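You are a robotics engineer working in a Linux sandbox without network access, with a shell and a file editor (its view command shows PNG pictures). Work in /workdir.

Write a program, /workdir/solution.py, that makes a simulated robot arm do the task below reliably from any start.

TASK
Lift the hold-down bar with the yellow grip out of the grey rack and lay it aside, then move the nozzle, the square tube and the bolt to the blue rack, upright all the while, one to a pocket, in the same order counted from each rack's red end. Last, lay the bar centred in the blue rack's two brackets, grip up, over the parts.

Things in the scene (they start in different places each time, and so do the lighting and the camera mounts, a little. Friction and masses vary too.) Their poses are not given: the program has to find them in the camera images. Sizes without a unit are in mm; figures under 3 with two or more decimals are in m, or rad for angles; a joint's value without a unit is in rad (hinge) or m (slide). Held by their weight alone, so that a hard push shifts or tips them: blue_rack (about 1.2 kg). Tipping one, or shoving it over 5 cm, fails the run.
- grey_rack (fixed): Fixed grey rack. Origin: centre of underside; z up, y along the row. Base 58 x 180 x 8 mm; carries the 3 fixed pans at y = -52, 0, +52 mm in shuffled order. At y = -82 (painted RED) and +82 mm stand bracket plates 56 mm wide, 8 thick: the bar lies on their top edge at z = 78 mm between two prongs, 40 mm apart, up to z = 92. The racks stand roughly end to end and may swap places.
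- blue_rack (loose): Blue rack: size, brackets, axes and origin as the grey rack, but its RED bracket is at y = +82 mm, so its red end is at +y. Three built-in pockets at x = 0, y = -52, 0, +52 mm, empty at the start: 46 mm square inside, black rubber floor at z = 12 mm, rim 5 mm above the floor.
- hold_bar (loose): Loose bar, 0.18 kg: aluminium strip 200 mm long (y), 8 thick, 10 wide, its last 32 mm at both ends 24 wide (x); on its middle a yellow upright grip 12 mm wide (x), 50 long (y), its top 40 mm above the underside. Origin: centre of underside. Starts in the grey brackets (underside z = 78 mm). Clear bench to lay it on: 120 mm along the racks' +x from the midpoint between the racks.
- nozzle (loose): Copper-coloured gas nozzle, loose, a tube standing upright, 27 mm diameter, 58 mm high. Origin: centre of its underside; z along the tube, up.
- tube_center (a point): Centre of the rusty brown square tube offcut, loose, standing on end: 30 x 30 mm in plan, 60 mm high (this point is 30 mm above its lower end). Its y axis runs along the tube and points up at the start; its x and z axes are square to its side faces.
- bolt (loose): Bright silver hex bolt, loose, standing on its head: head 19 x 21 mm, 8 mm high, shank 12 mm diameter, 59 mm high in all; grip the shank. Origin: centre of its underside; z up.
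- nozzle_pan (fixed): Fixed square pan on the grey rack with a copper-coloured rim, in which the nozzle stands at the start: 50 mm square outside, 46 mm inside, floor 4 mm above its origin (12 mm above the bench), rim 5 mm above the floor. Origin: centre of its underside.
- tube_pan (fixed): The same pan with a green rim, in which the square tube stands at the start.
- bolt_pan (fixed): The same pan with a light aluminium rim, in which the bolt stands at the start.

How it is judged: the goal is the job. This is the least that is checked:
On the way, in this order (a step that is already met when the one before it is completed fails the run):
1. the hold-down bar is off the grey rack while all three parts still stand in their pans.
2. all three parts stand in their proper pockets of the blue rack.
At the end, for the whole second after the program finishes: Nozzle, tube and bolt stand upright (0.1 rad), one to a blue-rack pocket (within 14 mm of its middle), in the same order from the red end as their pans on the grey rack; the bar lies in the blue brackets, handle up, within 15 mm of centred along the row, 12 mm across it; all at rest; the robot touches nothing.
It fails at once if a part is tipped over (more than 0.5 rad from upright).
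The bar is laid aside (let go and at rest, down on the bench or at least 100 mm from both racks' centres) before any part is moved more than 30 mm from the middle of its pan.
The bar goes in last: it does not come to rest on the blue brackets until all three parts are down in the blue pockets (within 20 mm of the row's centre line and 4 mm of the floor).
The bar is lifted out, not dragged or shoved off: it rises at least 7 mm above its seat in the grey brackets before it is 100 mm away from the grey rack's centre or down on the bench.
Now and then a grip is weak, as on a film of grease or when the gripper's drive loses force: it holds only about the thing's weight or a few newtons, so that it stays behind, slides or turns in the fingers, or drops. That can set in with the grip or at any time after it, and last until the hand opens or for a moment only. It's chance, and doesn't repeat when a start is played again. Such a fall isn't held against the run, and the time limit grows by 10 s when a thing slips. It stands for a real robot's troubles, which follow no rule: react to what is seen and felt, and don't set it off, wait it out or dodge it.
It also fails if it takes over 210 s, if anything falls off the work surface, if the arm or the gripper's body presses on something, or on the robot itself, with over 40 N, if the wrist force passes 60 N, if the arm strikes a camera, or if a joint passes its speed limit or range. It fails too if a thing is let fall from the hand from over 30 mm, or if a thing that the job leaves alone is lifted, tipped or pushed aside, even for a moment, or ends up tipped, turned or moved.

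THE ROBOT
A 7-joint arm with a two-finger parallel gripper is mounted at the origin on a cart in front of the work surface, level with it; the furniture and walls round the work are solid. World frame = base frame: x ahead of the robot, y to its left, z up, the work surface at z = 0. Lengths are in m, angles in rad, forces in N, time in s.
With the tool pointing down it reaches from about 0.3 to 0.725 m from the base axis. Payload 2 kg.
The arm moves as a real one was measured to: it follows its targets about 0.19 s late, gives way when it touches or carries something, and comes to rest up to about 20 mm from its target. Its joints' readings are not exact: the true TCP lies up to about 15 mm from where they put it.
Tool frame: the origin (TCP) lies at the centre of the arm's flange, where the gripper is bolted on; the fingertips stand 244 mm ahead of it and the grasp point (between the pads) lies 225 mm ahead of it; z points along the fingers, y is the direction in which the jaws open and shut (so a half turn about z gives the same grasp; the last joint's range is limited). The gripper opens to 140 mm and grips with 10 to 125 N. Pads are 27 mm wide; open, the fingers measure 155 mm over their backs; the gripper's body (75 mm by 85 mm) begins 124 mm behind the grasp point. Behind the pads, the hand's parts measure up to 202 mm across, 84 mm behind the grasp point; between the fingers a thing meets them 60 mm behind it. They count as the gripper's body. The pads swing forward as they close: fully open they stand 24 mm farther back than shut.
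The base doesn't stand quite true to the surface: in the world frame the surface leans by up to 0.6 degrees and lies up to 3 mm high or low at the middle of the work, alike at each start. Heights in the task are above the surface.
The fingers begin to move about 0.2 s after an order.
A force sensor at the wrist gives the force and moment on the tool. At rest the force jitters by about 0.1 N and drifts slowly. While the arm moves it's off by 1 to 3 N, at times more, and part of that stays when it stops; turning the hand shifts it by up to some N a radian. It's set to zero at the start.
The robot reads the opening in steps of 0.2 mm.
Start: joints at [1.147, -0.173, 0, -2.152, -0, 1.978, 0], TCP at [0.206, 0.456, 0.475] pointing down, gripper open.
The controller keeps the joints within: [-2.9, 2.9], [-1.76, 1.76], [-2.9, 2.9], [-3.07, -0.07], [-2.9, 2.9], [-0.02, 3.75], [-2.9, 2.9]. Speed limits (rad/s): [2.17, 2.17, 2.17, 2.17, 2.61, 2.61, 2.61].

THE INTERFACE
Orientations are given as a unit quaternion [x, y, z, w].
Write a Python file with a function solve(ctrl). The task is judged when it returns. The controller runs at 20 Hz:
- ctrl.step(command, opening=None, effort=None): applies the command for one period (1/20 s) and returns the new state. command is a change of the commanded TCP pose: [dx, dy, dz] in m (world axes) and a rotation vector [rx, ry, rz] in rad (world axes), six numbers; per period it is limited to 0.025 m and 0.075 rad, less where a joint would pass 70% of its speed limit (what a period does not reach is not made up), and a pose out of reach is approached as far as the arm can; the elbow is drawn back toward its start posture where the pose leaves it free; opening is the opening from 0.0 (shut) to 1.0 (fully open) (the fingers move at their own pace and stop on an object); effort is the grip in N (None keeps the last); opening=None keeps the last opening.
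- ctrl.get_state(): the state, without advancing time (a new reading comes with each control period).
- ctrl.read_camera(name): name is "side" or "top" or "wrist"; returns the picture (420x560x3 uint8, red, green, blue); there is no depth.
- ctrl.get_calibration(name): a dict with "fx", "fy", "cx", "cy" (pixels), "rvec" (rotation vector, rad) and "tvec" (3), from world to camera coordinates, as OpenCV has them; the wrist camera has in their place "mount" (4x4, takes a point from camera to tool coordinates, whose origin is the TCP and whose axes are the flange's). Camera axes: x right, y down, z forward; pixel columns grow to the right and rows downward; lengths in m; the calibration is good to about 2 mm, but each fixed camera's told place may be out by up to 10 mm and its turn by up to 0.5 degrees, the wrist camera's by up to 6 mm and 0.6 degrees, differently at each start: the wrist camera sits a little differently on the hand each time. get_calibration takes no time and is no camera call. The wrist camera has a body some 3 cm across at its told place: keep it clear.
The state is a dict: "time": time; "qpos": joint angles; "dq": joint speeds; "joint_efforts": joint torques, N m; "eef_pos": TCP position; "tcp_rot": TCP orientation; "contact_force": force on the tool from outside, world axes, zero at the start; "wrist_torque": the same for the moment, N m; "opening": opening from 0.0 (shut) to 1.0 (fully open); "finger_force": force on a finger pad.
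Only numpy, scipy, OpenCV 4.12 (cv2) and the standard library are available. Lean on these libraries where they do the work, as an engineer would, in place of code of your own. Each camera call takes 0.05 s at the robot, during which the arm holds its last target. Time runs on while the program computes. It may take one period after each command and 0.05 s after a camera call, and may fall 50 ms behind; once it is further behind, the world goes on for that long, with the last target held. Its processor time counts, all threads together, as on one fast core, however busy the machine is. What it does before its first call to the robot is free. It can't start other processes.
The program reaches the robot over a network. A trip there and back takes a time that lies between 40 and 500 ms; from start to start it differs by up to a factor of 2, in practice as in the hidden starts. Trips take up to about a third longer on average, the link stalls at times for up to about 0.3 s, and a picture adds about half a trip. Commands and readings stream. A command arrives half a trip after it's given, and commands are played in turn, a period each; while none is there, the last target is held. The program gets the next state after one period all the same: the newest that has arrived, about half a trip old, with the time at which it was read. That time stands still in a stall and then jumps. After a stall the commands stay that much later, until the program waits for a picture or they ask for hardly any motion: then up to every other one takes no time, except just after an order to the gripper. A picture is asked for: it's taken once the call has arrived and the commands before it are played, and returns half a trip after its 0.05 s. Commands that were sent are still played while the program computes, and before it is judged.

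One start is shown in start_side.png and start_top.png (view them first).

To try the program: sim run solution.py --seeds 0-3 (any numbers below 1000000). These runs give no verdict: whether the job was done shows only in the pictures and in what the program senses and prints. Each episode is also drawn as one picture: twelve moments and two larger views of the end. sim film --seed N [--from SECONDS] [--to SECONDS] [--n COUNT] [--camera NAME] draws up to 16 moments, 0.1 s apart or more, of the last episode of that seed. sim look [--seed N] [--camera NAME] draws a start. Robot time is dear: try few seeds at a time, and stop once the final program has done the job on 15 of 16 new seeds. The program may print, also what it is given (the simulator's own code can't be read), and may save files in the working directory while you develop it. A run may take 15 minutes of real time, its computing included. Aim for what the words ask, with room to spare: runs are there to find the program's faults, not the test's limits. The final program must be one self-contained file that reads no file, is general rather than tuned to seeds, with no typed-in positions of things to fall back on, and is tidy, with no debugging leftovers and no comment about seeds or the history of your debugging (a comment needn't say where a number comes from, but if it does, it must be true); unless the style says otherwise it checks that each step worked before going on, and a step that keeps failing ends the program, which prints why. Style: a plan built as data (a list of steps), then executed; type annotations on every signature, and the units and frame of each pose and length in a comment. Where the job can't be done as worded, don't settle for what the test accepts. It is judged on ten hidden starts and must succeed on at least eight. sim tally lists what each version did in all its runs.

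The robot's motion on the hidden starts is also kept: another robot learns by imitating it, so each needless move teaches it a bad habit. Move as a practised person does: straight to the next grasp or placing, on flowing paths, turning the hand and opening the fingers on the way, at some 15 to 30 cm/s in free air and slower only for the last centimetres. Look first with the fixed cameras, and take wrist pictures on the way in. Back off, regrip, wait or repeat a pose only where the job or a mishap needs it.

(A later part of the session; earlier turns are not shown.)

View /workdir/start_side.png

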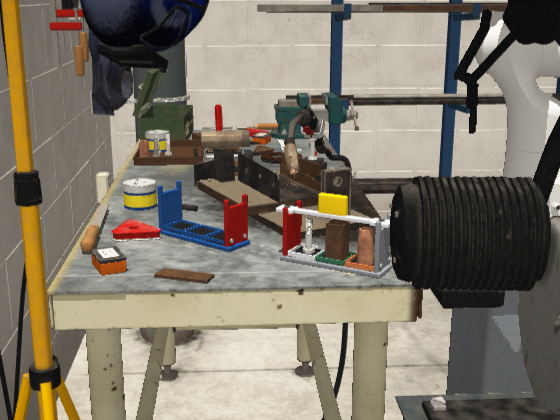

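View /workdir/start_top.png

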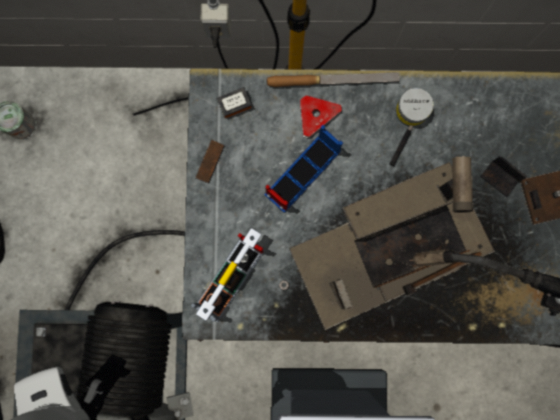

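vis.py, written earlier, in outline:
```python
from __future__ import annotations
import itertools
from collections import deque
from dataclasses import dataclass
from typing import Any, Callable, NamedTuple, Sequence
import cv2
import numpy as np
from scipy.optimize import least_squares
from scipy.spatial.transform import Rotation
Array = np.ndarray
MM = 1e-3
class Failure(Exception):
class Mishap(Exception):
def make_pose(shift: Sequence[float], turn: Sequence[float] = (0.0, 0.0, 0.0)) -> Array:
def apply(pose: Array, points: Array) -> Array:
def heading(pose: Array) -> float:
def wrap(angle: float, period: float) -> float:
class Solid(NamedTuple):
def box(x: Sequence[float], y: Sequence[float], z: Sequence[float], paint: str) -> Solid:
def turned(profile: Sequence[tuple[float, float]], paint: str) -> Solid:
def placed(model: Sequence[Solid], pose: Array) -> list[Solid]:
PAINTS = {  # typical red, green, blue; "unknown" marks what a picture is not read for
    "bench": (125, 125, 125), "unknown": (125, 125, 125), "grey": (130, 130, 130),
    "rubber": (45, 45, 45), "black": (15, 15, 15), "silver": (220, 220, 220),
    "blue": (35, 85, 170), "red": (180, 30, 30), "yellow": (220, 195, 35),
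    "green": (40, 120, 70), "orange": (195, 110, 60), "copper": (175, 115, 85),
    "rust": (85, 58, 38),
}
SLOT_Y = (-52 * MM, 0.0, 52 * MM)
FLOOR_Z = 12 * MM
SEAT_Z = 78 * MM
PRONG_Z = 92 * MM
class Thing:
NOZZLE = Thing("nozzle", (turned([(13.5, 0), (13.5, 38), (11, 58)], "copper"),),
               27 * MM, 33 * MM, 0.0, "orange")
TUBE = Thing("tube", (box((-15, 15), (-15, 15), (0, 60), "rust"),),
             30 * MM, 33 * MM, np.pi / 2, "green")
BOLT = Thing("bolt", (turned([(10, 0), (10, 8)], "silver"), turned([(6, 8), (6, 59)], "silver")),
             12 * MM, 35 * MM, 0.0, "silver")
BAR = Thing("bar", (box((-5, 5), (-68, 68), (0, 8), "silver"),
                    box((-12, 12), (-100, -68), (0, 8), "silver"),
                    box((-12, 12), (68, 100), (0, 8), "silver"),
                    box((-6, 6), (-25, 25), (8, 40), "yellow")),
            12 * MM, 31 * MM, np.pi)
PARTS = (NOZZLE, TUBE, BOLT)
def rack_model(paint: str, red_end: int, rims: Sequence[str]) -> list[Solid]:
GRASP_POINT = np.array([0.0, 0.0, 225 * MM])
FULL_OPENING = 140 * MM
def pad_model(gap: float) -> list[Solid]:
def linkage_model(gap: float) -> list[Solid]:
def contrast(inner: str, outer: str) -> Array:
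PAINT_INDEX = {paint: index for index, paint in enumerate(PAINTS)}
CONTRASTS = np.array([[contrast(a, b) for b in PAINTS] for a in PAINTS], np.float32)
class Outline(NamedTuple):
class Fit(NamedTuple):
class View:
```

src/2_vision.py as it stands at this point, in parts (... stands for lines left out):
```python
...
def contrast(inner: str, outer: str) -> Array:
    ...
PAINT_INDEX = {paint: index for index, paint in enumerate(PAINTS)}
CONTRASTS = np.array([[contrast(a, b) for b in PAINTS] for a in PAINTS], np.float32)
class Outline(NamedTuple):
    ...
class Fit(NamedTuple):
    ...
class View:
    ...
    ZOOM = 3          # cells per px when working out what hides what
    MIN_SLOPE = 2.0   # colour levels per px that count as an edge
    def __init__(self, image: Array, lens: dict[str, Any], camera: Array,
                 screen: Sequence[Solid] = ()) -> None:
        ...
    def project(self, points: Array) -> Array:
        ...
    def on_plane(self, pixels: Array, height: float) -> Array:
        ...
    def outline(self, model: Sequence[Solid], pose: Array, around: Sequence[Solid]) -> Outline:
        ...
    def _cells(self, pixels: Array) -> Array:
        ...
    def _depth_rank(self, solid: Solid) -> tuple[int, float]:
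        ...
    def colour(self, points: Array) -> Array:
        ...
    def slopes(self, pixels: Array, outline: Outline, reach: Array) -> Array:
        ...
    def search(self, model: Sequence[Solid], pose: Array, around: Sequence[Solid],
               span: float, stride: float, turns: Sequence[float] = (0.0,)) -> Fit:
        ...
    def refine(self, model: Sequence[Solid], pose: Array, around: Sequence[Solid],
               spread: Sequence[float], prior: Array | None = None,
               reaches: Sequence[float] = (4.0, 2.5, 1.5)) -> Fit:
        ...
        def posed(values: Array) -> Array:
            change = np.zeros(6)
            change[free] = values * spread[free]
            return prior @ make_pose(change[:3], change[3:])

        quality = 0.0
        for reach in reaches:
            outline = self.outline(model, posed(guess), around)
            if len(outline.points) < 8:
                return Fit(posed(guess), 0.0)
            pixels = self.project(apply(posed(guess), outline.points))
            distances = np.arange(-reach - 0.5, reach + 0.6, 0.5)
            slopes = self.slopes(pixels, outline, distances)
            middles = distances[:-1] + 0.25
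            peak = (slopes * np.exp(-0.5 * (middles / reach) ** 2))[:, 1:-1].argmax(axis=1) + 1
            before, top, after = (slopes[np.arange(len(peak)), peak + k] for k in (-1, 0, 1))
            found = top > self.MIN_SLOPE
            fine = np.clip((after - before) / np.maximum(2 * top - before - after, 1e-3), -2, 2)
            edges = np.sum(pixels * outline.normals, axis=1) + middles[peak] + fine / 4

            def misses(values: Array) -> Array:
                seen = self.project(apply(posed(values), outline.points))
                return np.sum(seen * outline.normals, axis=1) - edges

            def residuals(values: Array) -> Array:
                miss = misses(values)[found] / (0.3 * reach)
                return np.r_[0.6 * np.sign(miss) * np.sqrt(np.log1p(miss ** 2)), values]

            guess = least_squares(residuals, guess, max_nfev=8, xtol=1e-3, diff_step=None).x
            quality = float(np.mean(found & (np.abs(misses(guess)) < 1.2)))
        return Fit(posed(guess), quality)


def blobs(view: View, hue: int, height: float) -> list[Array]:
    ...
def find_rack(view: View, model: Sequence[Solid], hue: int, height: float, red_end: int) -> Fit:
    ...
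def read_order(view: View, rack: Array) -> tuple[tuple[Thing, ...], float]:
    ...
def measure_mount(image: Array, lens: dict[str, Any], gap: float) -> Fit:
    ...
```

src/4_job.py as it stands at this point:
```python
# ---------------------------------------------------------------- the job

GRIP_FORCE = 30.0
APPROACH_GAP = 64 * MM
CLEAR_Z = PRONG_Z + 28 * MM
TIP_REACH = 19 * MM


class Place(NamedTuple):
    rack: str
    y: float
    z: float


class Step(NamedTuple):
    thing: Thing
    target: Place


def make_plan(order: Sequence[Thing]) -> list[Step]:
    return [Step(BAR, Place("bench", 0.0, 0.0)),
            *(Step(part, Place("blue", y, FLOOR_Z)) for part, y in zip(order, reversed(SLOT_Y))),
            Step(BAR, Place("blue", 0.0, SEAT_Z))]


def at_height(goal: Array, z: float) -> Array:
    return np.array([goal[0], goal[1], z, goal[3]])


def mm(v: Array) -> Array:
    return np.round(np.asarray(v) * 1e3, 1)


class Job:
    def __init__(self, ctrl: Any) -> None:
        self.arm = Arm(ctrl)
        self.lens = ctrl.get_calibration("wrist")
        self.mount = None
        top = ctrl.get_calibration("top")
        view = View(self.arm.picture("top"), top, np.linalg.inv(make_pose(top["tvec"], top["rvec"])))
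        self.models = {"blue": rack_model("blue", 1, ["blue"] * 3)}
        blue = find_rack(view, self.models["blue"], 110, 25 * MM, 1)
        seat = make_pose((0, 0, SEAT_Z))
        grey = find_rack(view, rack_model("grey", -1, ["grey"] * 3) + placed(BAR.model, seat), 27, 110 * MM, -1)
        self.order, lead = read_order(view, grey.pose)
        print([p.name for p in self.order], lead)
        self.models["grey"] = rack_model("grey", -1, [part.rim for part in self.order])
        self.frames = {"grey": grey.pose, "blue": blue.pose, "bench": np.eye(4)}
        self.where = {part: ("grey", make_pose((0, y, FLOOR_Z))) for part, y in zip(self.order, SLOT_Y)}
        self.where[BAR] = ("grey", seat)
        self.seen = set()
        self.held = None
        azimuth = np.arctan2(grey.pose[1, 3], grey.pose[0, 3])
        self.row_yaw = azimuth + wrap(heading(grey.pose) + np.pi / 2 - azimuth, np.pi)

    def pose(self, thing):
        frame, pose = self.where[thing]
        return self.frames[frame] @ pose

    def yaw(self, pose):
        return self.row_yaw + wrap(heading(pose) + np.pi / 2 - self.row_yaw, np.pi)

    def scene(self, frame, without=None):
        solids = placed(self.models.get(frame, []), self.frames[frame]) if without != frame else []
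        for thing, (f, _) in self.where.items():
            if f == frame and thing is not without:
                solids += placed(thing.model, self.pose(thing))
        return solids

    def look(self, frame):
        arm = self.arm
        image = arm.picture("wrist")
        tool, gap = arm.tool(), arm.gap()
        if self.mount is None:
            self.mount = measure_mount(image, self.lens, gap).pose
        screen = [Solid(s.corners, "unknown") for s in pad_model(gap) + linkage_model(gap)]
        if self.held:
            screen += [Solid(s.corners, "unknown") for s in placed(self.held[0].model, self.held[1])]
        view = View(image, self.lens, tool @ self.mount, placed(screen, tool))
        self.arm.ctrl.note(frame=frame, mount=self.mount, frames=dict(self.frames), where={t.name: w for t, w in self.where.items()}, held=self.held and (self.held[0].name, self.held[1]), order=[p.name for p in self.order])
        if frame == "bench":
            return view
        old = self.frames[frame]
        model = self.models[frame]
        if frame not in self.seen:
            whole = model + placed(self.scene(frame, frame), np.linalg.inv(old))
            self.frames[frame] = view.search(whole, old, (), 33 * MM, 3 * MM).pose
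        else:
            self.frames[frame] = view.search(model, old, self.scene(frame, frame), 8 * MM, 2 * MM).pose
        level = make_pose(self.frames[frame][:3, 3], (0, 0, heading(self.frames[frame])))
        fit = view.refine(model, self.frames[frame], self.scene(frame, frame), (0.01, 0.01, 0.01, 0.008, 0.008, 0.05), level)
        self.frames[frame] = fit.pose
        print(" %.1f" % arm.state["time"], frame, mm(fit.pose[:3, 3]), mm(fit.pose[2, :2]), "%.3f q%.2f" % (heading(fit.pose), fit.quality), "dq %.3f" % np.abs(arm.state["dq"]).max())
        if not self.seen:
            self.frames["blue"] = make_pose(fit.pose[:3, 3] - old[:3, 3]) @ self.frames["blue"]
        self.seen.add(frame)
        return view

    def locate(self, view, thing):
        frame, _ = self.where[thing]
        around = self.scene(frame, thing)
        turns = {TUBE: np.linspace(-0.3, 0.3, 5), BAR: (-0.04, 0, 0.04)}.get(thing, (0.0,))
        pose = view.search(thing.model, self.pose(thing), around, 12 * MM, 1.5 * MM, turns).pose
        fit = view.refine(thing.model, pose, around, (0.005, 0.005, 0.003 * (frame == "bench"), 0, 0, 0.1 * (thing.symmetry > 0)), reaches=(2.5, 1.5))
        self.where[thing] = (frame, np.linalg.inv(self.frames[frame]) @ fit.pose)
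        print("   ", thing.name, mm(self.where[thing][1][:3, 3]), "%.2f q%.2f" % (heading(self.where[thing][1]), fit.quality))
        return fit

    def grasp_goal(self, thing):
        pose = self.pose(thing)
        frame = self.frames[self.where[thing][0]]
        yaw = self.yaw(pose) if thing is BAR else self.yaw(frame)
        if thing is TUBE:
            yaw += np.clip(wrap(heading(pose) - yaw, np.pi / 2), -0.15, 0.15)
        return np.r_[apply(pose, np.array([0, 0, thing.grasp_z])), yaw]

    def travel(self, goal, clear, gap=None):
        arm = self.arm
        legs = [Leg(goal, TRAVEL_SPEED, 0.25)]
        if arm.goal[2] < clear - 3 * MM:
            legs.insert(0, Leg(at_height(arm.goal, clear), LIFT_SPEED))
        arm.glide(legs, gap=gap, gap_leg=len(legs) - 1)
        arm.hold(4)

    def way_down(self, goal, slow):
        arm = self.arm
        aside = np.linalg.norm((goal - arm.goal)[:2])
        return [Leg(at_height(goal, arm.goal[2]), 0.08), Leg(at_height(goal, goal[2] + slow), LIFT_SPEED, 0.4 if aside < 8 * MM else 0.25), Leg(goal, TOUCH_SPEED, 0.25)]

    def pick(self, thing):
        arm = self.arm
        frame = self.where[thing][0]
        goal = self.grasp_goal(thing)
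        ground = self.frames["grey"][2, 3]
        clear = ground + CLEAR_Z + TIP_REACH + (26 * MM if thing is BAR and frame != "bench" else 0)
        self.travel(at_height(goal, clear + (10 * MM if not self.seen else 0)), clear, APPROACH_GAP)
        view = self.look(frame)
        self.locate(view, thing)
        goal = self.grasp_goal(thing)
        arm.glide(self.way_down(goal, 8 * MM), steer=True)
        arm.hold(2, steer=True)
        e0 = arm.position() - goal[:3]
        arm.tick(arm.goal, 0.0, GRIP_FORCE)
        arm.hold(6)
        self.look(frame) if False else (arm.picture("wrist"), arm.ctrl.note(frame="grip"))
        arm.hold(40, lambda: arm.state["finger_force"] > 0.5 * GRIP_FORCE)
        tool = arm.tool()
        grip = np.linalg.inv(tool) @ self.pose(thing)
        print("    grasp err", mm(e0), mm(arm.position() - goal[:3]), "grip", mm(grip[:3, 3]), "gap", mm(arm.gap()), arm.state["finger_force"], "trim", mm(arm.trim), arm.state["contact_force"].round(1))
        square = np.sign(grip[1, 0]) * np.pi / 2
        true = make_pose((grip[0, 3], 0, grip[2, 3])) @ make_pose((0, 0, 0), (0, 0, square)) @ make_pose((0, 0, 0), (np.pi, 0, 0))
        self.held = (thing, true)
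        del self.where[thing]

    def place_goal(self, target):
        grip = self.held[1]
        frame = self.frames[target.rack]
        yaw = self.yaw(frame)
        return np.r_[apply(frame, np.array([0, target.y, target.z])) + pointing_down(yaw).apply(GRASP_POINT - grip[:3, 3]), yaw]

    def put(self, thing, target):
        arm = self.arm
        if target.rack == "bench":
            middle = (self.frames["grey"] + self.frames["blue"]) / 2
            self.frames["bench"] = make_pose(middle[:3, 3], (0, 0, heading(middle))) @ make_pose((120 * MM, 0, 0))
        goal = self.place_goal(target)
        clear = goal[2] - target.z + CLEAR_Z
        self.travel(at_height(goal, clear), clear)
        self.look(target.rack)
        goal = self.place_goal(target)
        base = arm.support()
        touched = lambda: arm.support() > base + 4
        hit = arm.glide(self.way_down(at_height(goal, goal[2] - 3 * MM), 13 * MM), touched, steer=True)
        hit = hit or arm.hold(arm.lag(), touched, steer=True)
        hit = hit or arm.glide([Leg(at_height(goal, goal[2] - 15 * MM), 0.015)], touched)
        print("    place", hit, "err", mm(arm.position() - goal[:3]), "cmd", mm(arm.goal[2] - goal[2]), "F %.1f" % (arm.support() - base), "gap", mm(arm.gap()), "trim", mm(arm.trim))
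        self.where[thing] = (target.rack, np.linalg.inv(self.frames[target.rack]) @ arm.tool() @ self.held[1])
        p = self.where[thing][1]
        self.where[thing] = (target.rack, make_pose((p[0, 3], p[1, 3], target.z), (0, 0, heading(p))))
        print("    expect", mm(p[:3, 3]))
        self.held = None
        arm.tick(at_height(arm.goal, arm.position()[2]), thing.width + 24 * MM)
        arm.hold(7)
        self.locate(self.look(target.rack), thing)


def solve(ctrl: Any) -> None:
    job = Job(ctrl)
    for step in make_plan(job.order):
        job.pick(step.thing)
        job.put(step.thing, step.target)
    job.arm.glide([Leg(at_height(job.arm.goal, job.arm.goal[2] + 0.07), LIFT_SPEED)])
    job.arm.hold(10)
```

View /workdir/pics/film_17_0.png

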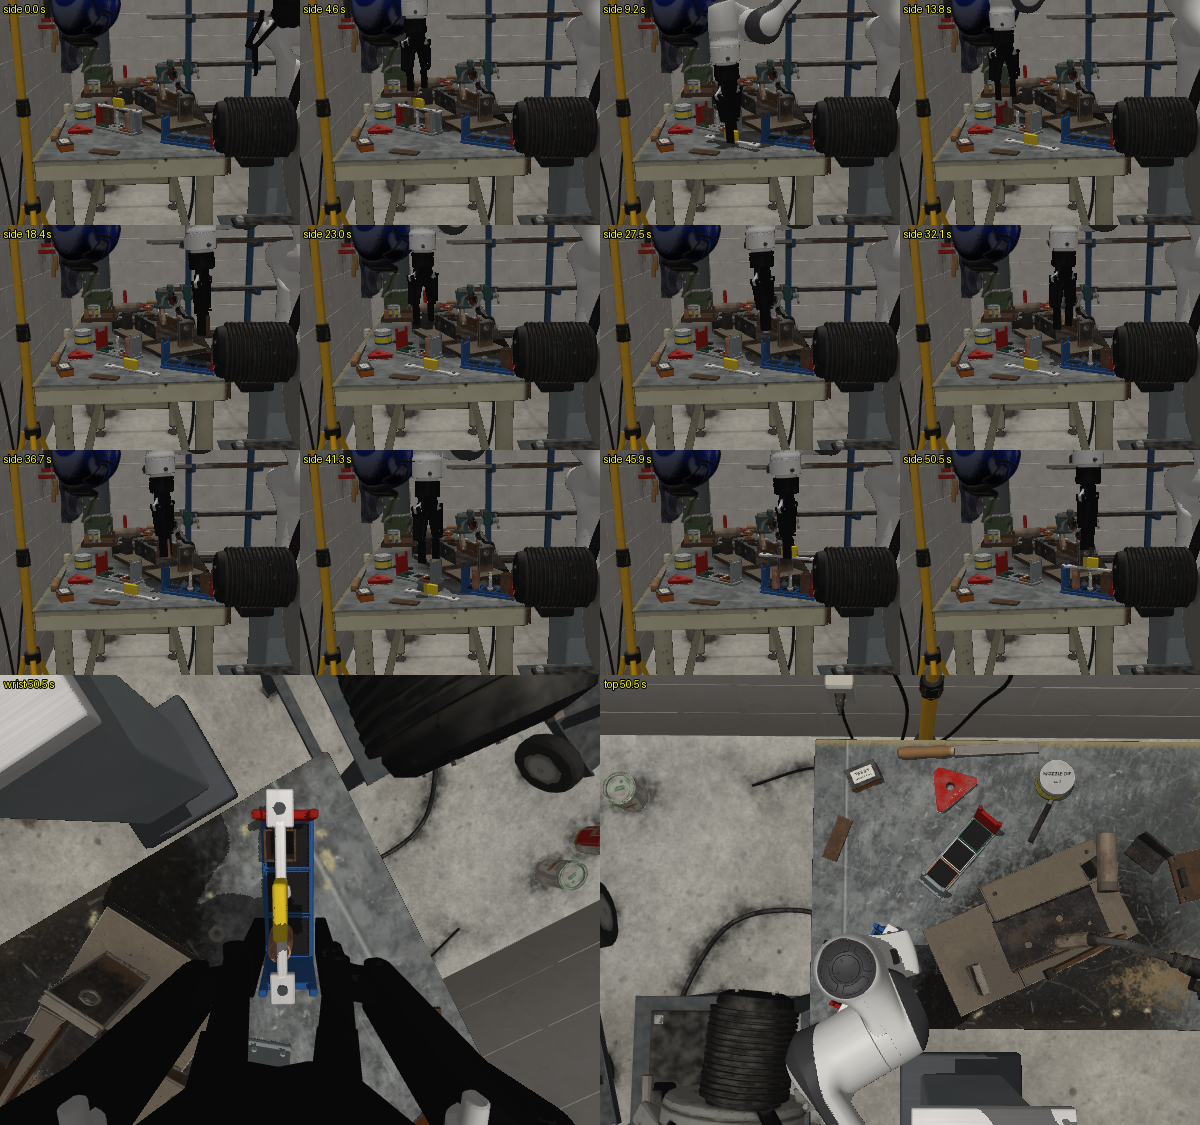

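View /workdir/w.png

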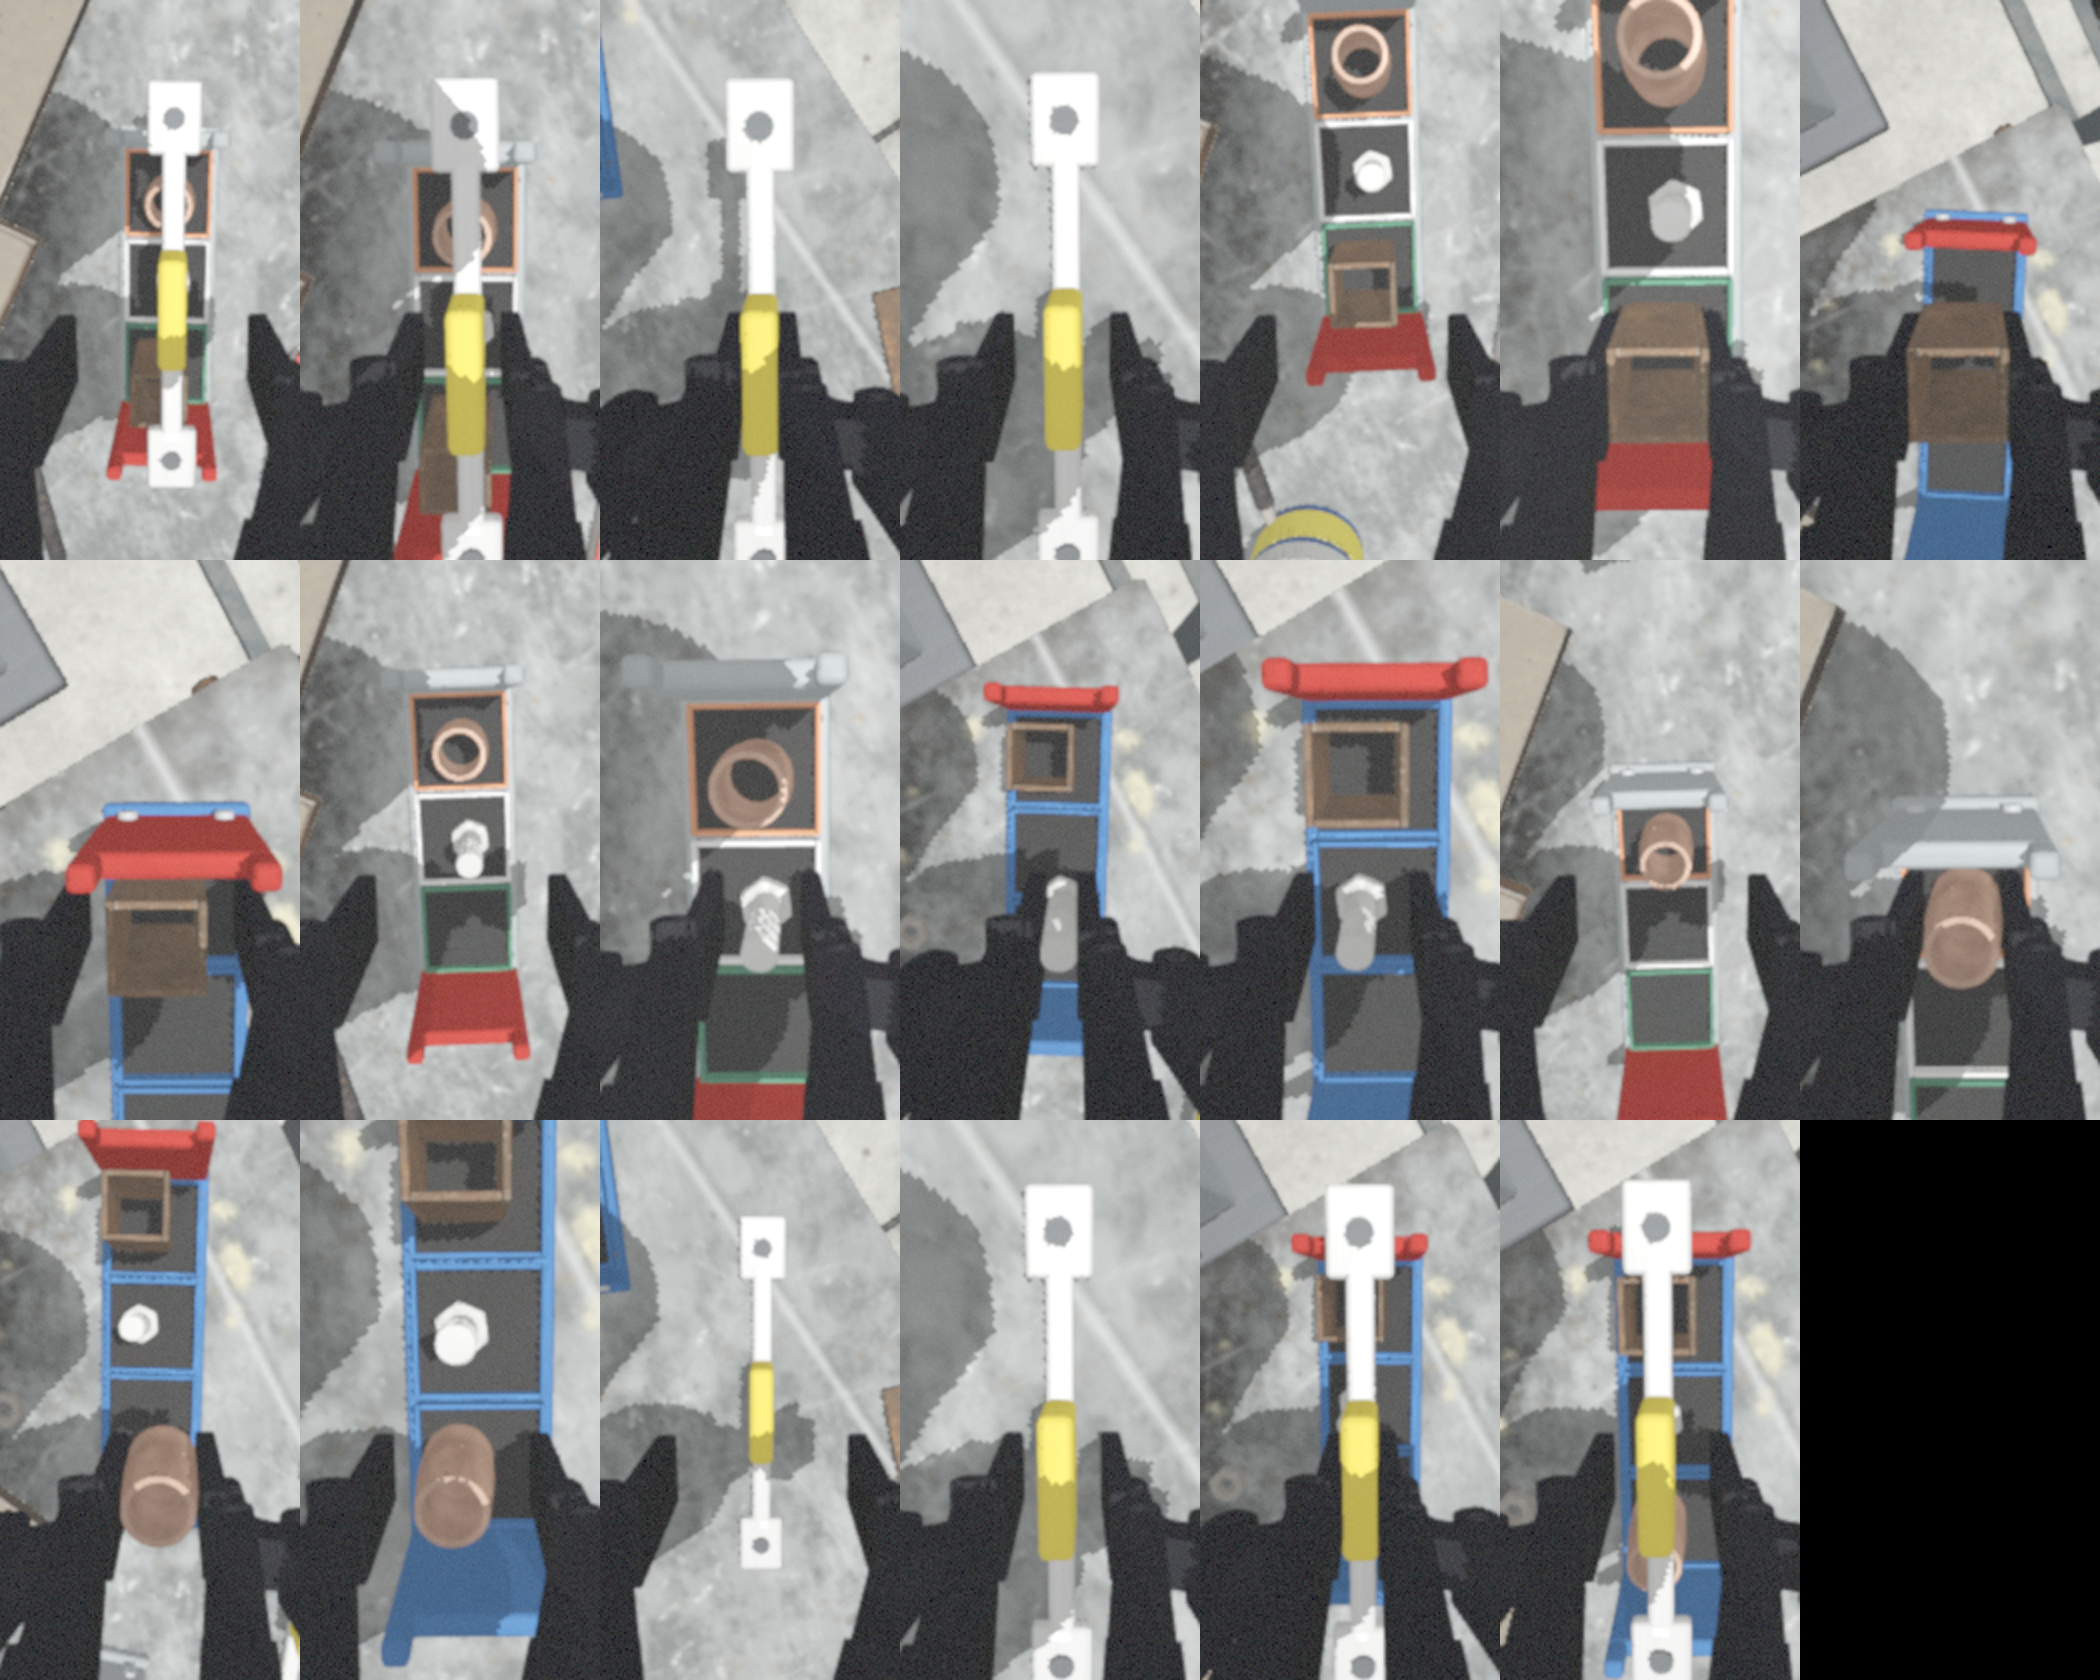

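```bash
cd /workdir; python3 - <<'E'
s=open('src/2_vision.py').read()
s=s.replace("guess = least_squares(residuals, guess, max_nfev=8, xtol=1e-3, diff_step=None).x","guess = guess + least_squares(residuals, np.zeros(len(guess)), max_nfev=10, ftol=1e-3).x")
s=s.replace('''            def residuals(values: Array) -> Array:
                miss = misses(values)[found]''','''            def residuals(change: Array) -> Array:
                miss = misses(guess + change)[found]''').replace("np.log1p(miss ** 2)), values]","np.log1p(miss ** 2)), guess + change]")
open('src/2_vision.py','w').write(s)
E
cat src/[1-4]_*.py > vis.py
cat > c.py <<'E'
import pickle,sys
from vis import *
np.set_printoptions(precision=1,suppress=True,linewidth=220)
TH={t.name:t for t in PARTS+(BAR,)}
def tool(s): return make_pose(s['eef_pos'],Rotation.from_quat(s['tcp_rot']).as_rotvec())
def cmds(r):
    s=r['pics'][0]['state']; p=s['eef_pos'].copy(); R=Rotation.from_quat(s['tcp_rot']); out=[]
    for c,o,s in r['log']:
        p=p+c[:3]; R=Rotation.from_rotvec(c[3:])*R; out.append((p+R.apply(GRASP_POINT),R))
    return out
if __name__=='__main__':
  r=pickle.load(open(sys.argv[1],'rb')); C=cmds(r)
  for k in map(int,sys.argv[2:]):
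    i0=r['pics'][k]['i']; i1=r['pics'][k+1]['i']; q0=r['pics'][k]['state']['qpos']; g0=C[i1-1][0]; R0=C[i1-1][1]
    for i in list(range(i0-12,i1,2)):
        s=r['log'][i][2]; T=tool(s)
        print(i-i0,'%.2f'%s['time'],(C[i][0]-g0)*1e3,(apply(T,GRASP_POINT)-g0)*1e3,(Rotation.from_quat(s['tcp_rot'])*R0.inv()).as_rotvec()*1e3,(s['qpos']-q0)*1e3,s['contact_force'])
    print('pic',(apply(tool(r['pics'][k+1]['state']),GRASP_POINT)-g0)*1e3,(r['pics'][k+1]['state']['qpos']-q0)*1e3)
E
python3 c.py data/r5009780650.pkl 5 7 11
cat > d.py <<'E'
from c import *
for f in sys.argv[1:]:
  r=pickle.load(open(f,'rb')); lens=r['cal']['wrist']; print(f)
  for k,p in enumerate(r['pics'][1:],1):
    if p['frame']=='grip': p={**r['pics'][k-1],'im':p['im'],'state':p['state'],'i':p['i'],'frames':r['pics'][k+1]['frames'],'g':1}
    fr=p['frame']
    if fr=='bench': continue
    T=tool(p['state']); gap=p['state']['opening']*.14
    scr=pad_model(gap)+linkage_model(gap)+(placed(TH[p['held'][0]].model,p['held'][1]) if p['held'] else [])
    v=View(p['im'],lens,T@p['mount'],placed([Solid(s.corners,'unknown') for s in scr],T))
    m=rack_model('blue',1,['blue']*3) if fr=='blue' else rack_model('grey',-1,[TH[n].rim for n in p['order']])
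    F=r['pics'][-1]['frames'][fr]; F=make_pose(F[:3,3],(0,0,heading(F)))
    ar=[s for n,(ff,P) in p['where'].items() if ff==fr for s in placed(TH[n].model,F@P)]
    P=v.search(m,F,ar,.008,.002).pose; fit=v.refine(m,P,ar,(.01,.01,.01,.02,.02,.05))
    # last direction of each joint
    Q=np.array([l[2]['qpos'] for l in r['log'][:p['i']]]+[p['state']['qpos']]); b=np.zeros(7)
    for d in np.diff(Q,axis=0): b=np.clip(b+d,-.002,.002)
    print(k,fr,'z%3d'%(apply(T,GRASP_POINT)[2]*1e3),fit.pose[:3,3]*1e3,fit.pose[:2,2]*1e3,'%.3f q%.2f'%(heading(fit.pose),fit.quality),b*1e3,p['state']['contact_force'])
E
python3 d.py data/r5009780650.pkl data/r5015239857.pkl
```

```text
-12 11.30 [-7.7 26.9 93.5] [-52.  146.4  90.6] [ -13.8  -32.3 -101.7] [ 212.4  -78.9   30.8 -118.9   -2.3   40.1  294.4] [-2.8  2.3  0.2]
-10 11.39 [-1.1 10.2 93.5] [-43.2 118.   90.6] [-18.3 -33.7 -94.1] [ 177.1  -78.3   21.6 -118.    -2.3   40.   243. ] [-2.2  0.6 -0.7]
-8 11.50 [ 3.2 -0.4 93.5] [-32.7  84.5  91. ] [-23.7 -35.  -83.9] [ 134.4  -72.8   11.9 -109.3   -2.3   36.9  181.4] [-2.8  0.5 -0.3]
-6 11.59 [ 4.7 -4.3 93.5] [-24.1  58.1  91.4] [-27.9 -35.8 -75.1] [ 99.7 -63.4   5.4 -94.2  -2.3  31.6 132.3] [-3.4  0.5  0.1]
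-4 11.70 [ 4.7 -4.3 93.5] [-14.7  31.   91.6] [-32.3 -36.3 -65.5] [ 62.7 -48.2   0.2 -70.7  -2.3  23.6  81.5] [-2.8  0.1 -0.7]
-2 11.79 [ 4.7 -4.3 93.5] [-7.9 12.7 91.5] [-34.7 -36.1 -58.8] [ 36.5 -34.1  -1.9 -49.5  -1.8  16.5  46.9] [-2.   0.1  0.1]
0 12.35 [ 4.  -3.5 92.1] [ 4.  -8.8 90.1] [-36.  -34.3 -45.8] [-0.   0.   0.3  0.4  0.  -0.4  0. ] [-2.4  0.5  0.2]
2 12.45 [ 2.5 -2.2 81.4] [ 4.1 -8.8 90.3] [-35.9 -34.4 -45.7] [-0.   0.   0.4  0.8  0.  -0.7  0. ] [-2.5  0.4  0.4]
4 12.55 [ 1.1 -1.3 62.8] [ 4.1 -8.7 90.4] [-35.9 -34.4 -45.7] [-0.   0.   0.4  1.   0.  -0.9  0. ] [-2.6  0.6  0.3]
6 12.65 [ 0.  -0.6 41. ] [ 4.1 -8.7 90.4] [-35.9 -34.3 -45.7] [ 0.   0.   0.4  1.   0.  -0.9  0. ] [-2.6  0.7  0.5]
8 12.75 [-0.4 -0.2 20.9] [ 3.6 -8.4 89.7] [-36.  -32.7 -43.4] [-0.   0.9  0.9  1.   0.  -1.6 -1.8] [-2.9  0.2  1.1]
10 12.85 [-0.5  0.   6.4] [ 2.3 -7.3 85.4] [-35.6 -26.4 -37.7] [-0.   7.1  2.5  1.   0.9 -1.6 -6.4] [-2.1  0.9  1.5]
12 12.95 [-0.5  0.   1.4] [-0.6 -5.7 74.2] [-35.  -11.8 -30.9] [ -0.6  23.1   5.2   0.1   3.1   0.7 -12.2] [-2.3  0.9  2.4]
14 13.04 [-0.5  0.   0. ] [-2.  -4.5 57.6] [-34.   -2.7 -25.1] [ -2.7  45.4   9.1  -6.5   5.2  20.8 -17.5] [-2.6  1.1  1.9]
16 13.15 [-0.1 -0.  -0. ] [-2.9 -4.  33.2] [-33.2   4.9 -19.9] [ -6.4  78.2  13.9 -17.5   6.9  57.2 -22.8] [-2.5  1.3  0.8]
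18 13.24 [0. 0. 0.] [-3.6 -4.3 13.9] [-33.2  10.7 -17.2] [ -9.9 106.   17.5 -23.7   7.6  85.5 -25.9] [-1.5  1.  -1.1]
20 13.35 [0. 0. 0.] [-4.  -4.8 -1.3] [-33.5  15.3 -16.1] [-13.2 129.7  20.6 -25.3   7.6 106.1 -27.2] [-1.9  0.5 -1.3]
22 13.45 [0. 0. 0.] [-3.8 -4.9 -6.3] [-32.8  16.1 -15.8] [-15.6 137.8  22.9 -25.3   7.6 113.7 -27.9] [-2.3  0.4 -0.7]
24 13.54 [0. 0. 0.] [-2.9 -4.7 -6.2] [-31.2  13.3 -14.9] [-17.9 138.   25.2 -25.3   7.6 116.9 -29.3] [-2.2  0.9  0.6]
pic [-1.6 -4.6 -5.9] [-25.7 137.8  32.5 -25.3   7.7 120.7 -31.3]
-12 16.10 [ 20.  -21.3 108.7] [106.  -79.1 103.4] [  8.3  45.2 104.1] [-148.6  156.8  -79.4  193.2   -0.   -42.1 -283.2] [-3.2  0.2 -0.8]
-10 16.20 [  9.7 -12.7 108.7] [ 83.2 -62.3 103.5] [ 4.5 44.9 93. ] [-121.3  119.1  -60.2  144.8   -0.   -31.4 -225.6] [-3.3  1.2 -0.3]
-8 16.30 [  2.7  -6.9 108.7] [ 62.3 -47.3 103.5] [ 0.2 43.8 82.8] [ -95.2   86.8  -42.1  104.4    0.   -22.8 -171.3] [-2.7  1.7 -0.4]
-6 16.40 [ -0.6  -4.1 108.7] [ 44.1 -34.5 103.6] [-3.9 41.9 73.8] [ -70.9   60.   -26.1   71.6    0.   -16.1 -122.2] [-3.1  1.5 -0.4]
-4 16.50 [ -0.9  -3.9 108.7] [ 29.2 -24.2 103.7] [-7.4 39.6 66.3] [-49.7  38.9 -13.6  46.5  -0.  -11.  -81.1] [-3.1  1.  -0.7]
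-2 16.59 [ -0.9  -3.9 108.7] [ 18.3 -17.  103.8] [-10.   37.7  60.1] [-32.9  24.1  -5.5  29.1   0.   -7.5 -50.3] [-3.1  1.4 -0.5]
0 17.15 [ -1.6  -3.8 107.5] [  1.4  -6.8 103.6] [-13.2  33.3  47.7] [-0.  -0.  -0.2 -0.1 -0.   0.1  0. ] [-2.3  0.9 -0.5]
2 17.25 [-2.8 -2.7 98. ] [  1.4  -6.9 103.6] [-13.2  33.2  47.5] [-0.  -0.  -0.3 -0.1 -0.   0.2  0. ] [-2.4  1.  -0.5]
4 17.34 [-3.9 -1.2 80.9] [  1.4  -6.9 103.6] [-13.2  33.2  47.4] [-0.   0.  -0.3 -0.1 -0.   0.2  0. ] [-2.6  0.9 -0.7]
6 17.44 [-4.6 -0.1 59.6] [  1.4  -6.9 103.6] [-13.1  33.2  47.4] [-0.   0.  -0.4 -0.1  0.   0.2  0.1] [-2.5  0.9 -0.4]
8 17.54 [-5.   0.1 38.4] [  1.6  -6.6 103. ] [-12.   31.5  44.9] [ 0.8  0.  -0.8 -2.3 -0.   4.5  2.8] [-2.3  1.2  0.2]
10 17.65 [-5.4 -0.1 20.4] [ 1.  -5.8 98.9] [-7.9 25.5 39.6] [  5.    0.   -2.8 -15.6  -0.   25.1  10.3] [-2.4  0.6  0.4]
12 17.74 [-5.5 -0.2  8.5] [-1.  -4.9 90.5] [-3.2 19.2 34.6] [ 10.7   3.   -4.3 -38.2  -0.   58.5  18.9] [-2.5  1.9  0.9]
14 17.85 [-5.5 -0.2  3.9] [-4.2 -3.5 73.3] [ 2.6 15.  29.1] [ 18.5  20.6  -6.3 -69.9   0.  114.4  29.7] [-2.   1.   0.6]
16 17.95 [-5.  -0.2  0.6] [-7.2 -2.7 52.6] [ 7.  16.1 24. ] [ 25.4  51.5  -9.6 -96.2  -0.  172.9  37.6] [-2.8  1.1 -0.9]
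18 18.04 [-3.8 -0.3 -1.7] [-9.5 -2.7 33.4] [ 9.2 20.8 19.9] [  30.7   85.9  -13.9 -113.1   -0.1  221.5   42. ] [-2.6  1.4 -1.2]
20 18.15 [-2.4 -0.2 -2.3] [-10.8  -3.2  14.8] [ 9.3 25.9 16.9] [  36.1  124.2  -20.3 -123.3   -2.8  265.7   45.4] [-2.4  0.9 -1.6]
22 18.24 [-1.3 -0.1 -2.3] [-10.9  -3.5   4.6] [ 8.5 29.4 15.5] [  40.4  147.9  -25.8 -125.1   -4.8  287.6   46.7] [-2.1  1.1 -1. ]
24 18.35 [-0.5 -0.  -2.3] [-10.4  -3.3  -0.1] [ 8.5 29.8 14.5] [  45.4  159.8  -31.5 -124.7   -6.2  298.7   47.9] [-5.6 -1.1  5.7]
26 18.45 [ 0.   0.  -2.3] [-10.4  -3.2  -0. ] [ 7.2 28.6 14.3] [  50.8  159.6  -36.  -124.7   -8.5  298.8   51.1] [-4.8  0.2  5.6]
28 18.55 [0. 0. 0.] [-10.3  -3.2   0. ] [ 5.4 27.1 14.2] [  56.5  159.6  -40.5 -124.5  -11.8  298.8   54.9] [-5.1  0.1  6. ]
30 18.64 [0. 0. 0.] [-10.3  -3.1   0. ] [ 3.6 25.8 14.3] [  61.6  159.6  -44.5 -124.4  -14.9  298.8   58.4] [-5.3 -0.2  6.4]
32 18.75 [0. 0. 0.] [-10.3  -3.    0. ] [ 1.7 24.3 14.7] [  67.3  159.6  -49.  -124.3  -18.4  298.8   62.1] [-5.6 -0.4  6.8]
34 18.84 [0. 0. 0.] [-10.3  -3.    0.1] [ 0.5 23.2 15. ] [  71.9  159.6  -52.7 -124.1  -20.6  298.8   64.4] [-6.1 -0.6  6.5]
pic [-6.8 -4.7  0.2] [  85.   160.2  -71.1 -124.1  -24.7  304.5   65.4]
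-12 25.50 [ 24.5 -20.7 107.6] [123.4 -98.1  97.5] [ 26.1  48.1 211.8] [-166.9  208.  -102.3  265.3    0.   -61.4 -446.1] [-2.   0.2 -2.6]
-10 25.60 [ 11.7  -8.6 107.6] [100.2 -75.5  98.4] [ 26.4  51.3 179.6] [-136.5  166.3  -83.7  210.1    0.   -48.6 -365.6] [-2.2  0.4 -1.5]
-8 25.70 [  2.9  -0.4 107.6] [ 76.9 -54.4  99.4] [ 25.4  53.3 148. ] [-107.   125.8  -64.   158.3    0.   -37.3 -285.1] [-1.4  0.4 -1.9]
-6 25.80 [ -1.4   3.7 107.6] [ 54.9 -35.8 100.3] [ 23.3  54.3 118.2] [ -79.5   89.5  -44.7  112.7    0.   -27.4 -208.6] [-3.2  1.1 -1.8]
-4 25.90 [ -1.8   4.1 107.6] [ 35.2 -20.2 100.8] [20.5 54.6 91.7] [ -54.6   59.2  -27.1   74.8    0.   -19.2 -139.9] [-2.4  1.8 -1.7]
-2 25.99 [ -1.8   4.1 107.6] [ 20.2  -8.8 101. ] [18.  54.2 71.2] [-35.   37.2 -14.   47.4   0.  -13.1 -86.8] [-3.6  1.  -1.1]
0 26.55 [ -2.1   3.2 106.4] [ -3.4   6.1 100.6] [13.8 51.  32.8] [-0.  -0.   0.  -0.1 -0.   0.2  0.2] [-2.2  0.6 -1.5]
2 26.65 [-2.4  1.2 96.9] [ -3.4   6.1 100.6] [13.9 50.9 32.6] [-0.   0.  -0.  -0.2  0.   0.3  0.4] [-2.2  0.6 -1.4]
4 26.75 [-2.5 -0.8 79.8] [ -3.4   6.1 100.6] [13.9 50.9 32.5] [ 0.   0.   0.  -0.2 -0.   0.4  0.5] [-2.2  0.6 -1.6]
6 26.84 [-2.6 -2.2 58.6] [ -3.4   6.1 100.6] [13.9 50.9 32.5] [ 0.  -0.   0.  -0.2  0.   0.4  0.6] [-2.3  0.7 -1.5]
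8 26.95 [-2.8 -2.8 37.3] [-3.   6.1 99.8] [14.9 48.7 30.2] [ 0.  -0.  -0.1 -3.  -0.2  5.6  2.7] [-2.2  1.2 -0.8]
10 27.05 [-3.1 -3.1 19.3] [-2.6  4.8 95.5] [15.3 41.8 26.7] [ -0.   -0.   -0.9 -16.5  -3.7  25.3   7.2] [-2.2  1.6  0.1]
12 27.14 [-3.2 -3.2  7.4] [-3.2  2.  87.1] [14.6 33.8 23.3] [  0.    1.2  -2.2 -40.8  -9.2  57.4  12. ] [-2.5  0.6 -0.2]
14 27.25 [-3.2 -3.2  2.8] [-4.7 -1.6 70.9] [12.9 25.7 19.8] [  1.3  13.3  -4.8 -74.8 -17.4 109.5  18.7] [-2.7  0.8 -0. ]
16 27.35 [-3.1 -2.8 -0.5] [-6.1 -4.  50.9] [10.5 21.7 17.4] [   4.3   39.    -8.1 -103.2  -26.1  165.7   26.2] [-2.9  0.7 -0.7]
18 27.45 [-2.4 -2.  -2.8] [-7.8 -5.5 29.9] [ 7.4 21.7 15.9] [   8.5   73.7  -11.9 -123.3  -34.7  219.    33.9] [-2.4  0.9 -2.8]
20 27.55 [-1.6 -1.2 -3.4] [-9.3 -6.1 12. ] [ 4.8 24.7 15.2] [  13.   108.2  -15.8 -133.6  -40.7  259.7   39.5] [-2.3  0.3 -2.6]
22 27.64 [-0.7 -0.6 -3.4] [-9.9 -6.1  1.3] [ 3.5 27.9 15. ] [  16.7  131.8  -19.3 -135.6  -43.1  281.8   41.7] [-2.1  1.  -3.1]
24 27.75 [-0.1 -0.1 -3.4] [-8.6 -5.9  0. ] [ 3.8 25.4 14.4] [  20.1  136.   -23.2 -134.9  -44.7  287.5   43. ] [-3.9 -0.1  2.8]
26 27.85 [0. 0. 0.] [-8.7 -5.9 -0. ] [ 2.5 24.7 14.6] [  24.   135.9  -26.5 -134.9  -46.4  287.5   44.8] [-4.  -0.2  4.2]
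28 27.95 [0. 0. 0.] [-8.7 -5.8 -0. ] [ 1.3 23.9 14.6] [  28.   136.   -29.6 -134.9  -48.1  287.5   47. ] [-4.1 -0.5  5.2]
30 28.05 [0. 0. 0.] [-8.7 -5.8 -0. ] [ 0.3 23.3 14.5] [  31.6  136.   -32.6 -134.9  -49.4  287.6   48.8] [-4.1 -0.7  6.4]
32 28.14 [0. 0. 0.] [-8.7 -5.7 -0. ] [-0.5 22.7 14.6] [  34.7  135.9  -35.2 -134.8  -50.4  287.6   50.1] [-4.4 -1.1  6.8]
pic [-7.3 -3.7  0.2] [  48.4  136.8  -46.3 -134.6  -50.8  295.1   52.6]
data/r5009780650.pkl
1 grey z170 [636.3  80.2   5.4] [-11.   14.1] 1.103 q0.96 [-2.   2.   2.   2.   2.   0.6  2. ] [-3.   0.7 -0.1]
2 grey z107 [635.7  79.6   6.2] [-1.6  9.6] 1.107 q0.98 [-2.   1.8  2.   2.   2.   2.   2. ] [-2.6  0.9 -1.8]
5 grey z140 [635.5  79.5   5.1] [-10.1   6.7] 1.108 q0.95 [-2.   2.   0.4  2.   0.3 -2.  -2. ] [-2.4  1.   0.4]
6 grey z 44 [634.4  79.3   6. ] [ 2.  24.6] 1.107 q0.96 [-2.   1.6  2.  -2.   2.   2.  -2. ] [-2.7  0.7  0.4]
7 blue z147 [432.5 269.9   3.1] [-23.6   1.8] 0.911 q0.98 [ 2. -2.  2. -2.  2.  2.  2.] [-2.5  0.9 -0.5]
8 blue z 43 [431.9 271.8   3.9] [-25.8   2.1] 0.913 q0.95 [ 2.  2. -2. -1. -2.  2.  2.] [-2.6  0.6  0.1]
9 grey z140 [636.   80.    6.3] [ 4.5 -3.8] 1.108 q0.98 [-2.   2.   0.8  2.   2.  -2.  -2. ] [-2.4  0.8 -0.2]
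10 grey z 45 [634.8  80.    8. ] [-24.   21.4] 1.110 q0.97 [-2.   1.6  2.  -1.7  2.   2.  -2. ] [-1.8  0.2 -1.1]
11 blue z145 [432.2 269.7   4.6] [-17.8  -0.8] 0.905 q0.98 [ 2. -2.  2. -2.  2.  2.  2.] [-2.2  0.8 -1.7]
12 blue z 44 [430.9 272.9   5.4] [-13.6  -1.3] 0.913 q0.94 [ 2.  2. -2. -1. -2.  2.  2.] [-2.3  0.5  0. ]
13 grey z141 [636.9  79.2   6.2] [-5.4  5.3] 1.110 q0.97 [-2.  2. -2.  2.  2. -2. -2.] [-2.2  0.4  0.1]
14 grey z 46 [633.5  81.1   5.4] [-1.4  4.7] 1.110 q0.83 [-2.   2.   2.  -1.1  2.   2.  -2. ] [-2.7  0.5 -0.1]
15 blue z149 [432.7 268.5   4.6] [-11.8  -3.8] 0.906 q0.97 [ 2. -2.  2. -2.  2.  2.  2.] [-2.3  0.6 -0.7]
16 blue z 46 [431.  272.2   5.5] [13.6 -3.9] 0.915 q0.87 [ 2.   2.  -2.  -1.1 -2.   2.   2. ] [-2.7  0.7  0.4]
19 blue z147 [431.4 269.3   4.5] [-19.4   0.8] 0.909 q0.98 [ 2. -2.  2. -2. -2.  2.  2.] [-2.6  0.6 -2. ]
20 blue z105 [432.  271.5   4.2] [-18.2  -2.7] 0.913 q0.93 [ 2.  2. -2. -2. -2.  2.  2.] [-2.9  0.6  0.1]
data/r5015239857.pkl
1 grey z171 [651.1  62.5   3.1] [-27.2   1. ] 0.840 q0.92 [-2.  2.  2.  2.  2. -2.  2.] [ 1.5 -3.5 -0.4]
2 grey z105 [650.   62.4   2.6] [4.7 5.6] 0.841 q0.87 [-2.   2.   2.  -1.5  1.8  2.   2. ] [ 1.9 -3.7 -1.7]
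5 grey z138 [650.7  61.7   5. ] [-24.4  21.7] 0.844 q0.95 [-2.   2.  -1.2  2.   2.  -2.  -2. ] [ 1.9 -3.7  0.1]
6 grey z 44 [650.3  62.3   6.2] [-41.1   1.5] 0.846 q0.92 [-2.   2.   2.  -1.8  2.   2.  -2. ] [ 1.8 -4.  -0.2]
7 blue z143 [423.5 243.7   1.6] [-22.3   4.6] 1.047 q0.98 [ 2. -2.  2. -2.  2.  2.  2.] [ 2.  -3.3 -1.6]
8 blue z 42 [423.2 246.3   1.3] [-20.6   3.7] 1.046 q0.93 [ 2.   2.  -2.  -0.1 -2.   2.   2. ] [ 2.  -3.3 -0.1]
9 grey z139 [650.9  62.    5.3] [-25.1  15.4] 0.846 q0.99 [-2.   2.   1.9  2.   2.  -2.  -2. ] [ 1.7 -3.9 -0.2]
10 grey z 47 [651.1  63.    5. ] [-16.7  11.5] 0.847 q0.95 [-2.  2.  2.  2.  2.  2. -2.] [ 1.7 -3.8 -0.8]
11 blue z144 [422.9 242.9   2.8] [-12.4   8.1] 1.046 q0.93 [ 2. -2.  2. -2. -2.  2.  2.] [ 2.1 -3.  -0.9]
12 blue z 45 [422.3 246.9   4.4] [-10.4   5.8] 1.047 q0.93 [ 2.   2.  -2.  -1.1 -2.   2.   2. ] [ 2.2 -3.2 -0. ]
13 grey z140 [651.2  60.5   6.1] [-21.9   9.8] 0.845 q0.98 [-2.  2. -2.  2.  2. -2. -2.] [ 1.4 -3.7  0.4]
14 grey z 45 [647.8  63.6   6. ] [6.2 6.1] 0.841 q0.97 [-2.   2.   2.  -1.7  2.   2.  -2. ] [ 1.5 -4.   1.3]
15 blue z147 [422.5 242.5   1.7] [-17.1   6.7] 1.042 q0.95 [ 2. -2.  2. -2.  2.  2.  2.] [ 2.1 -3.3 -1. ]
16 blue z 43 [422.8 246.8   3.8] [-11.2  -7.9] 1.049 q0.91 [ 2.   1.9 -2.  -1.8 -2.   2.   2. ] [ 1.7 -3.  -0.1]
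19 blue z143 [422.7 243.5   0.8] [-20.5   4.6] 1.043 q0.96 [ 2. -2.  2. -2. -2.  2.  2.] [ 1.9 -3.2 -1.9]
20 blue z106 [423.2 245.7   3.9] [-12.6   5.2] 1.051 q0.97 [ 2.   1.9 -2.  -2.  -1.3  2.   2. ] [ 1.9 -3.2 -0.1]
```

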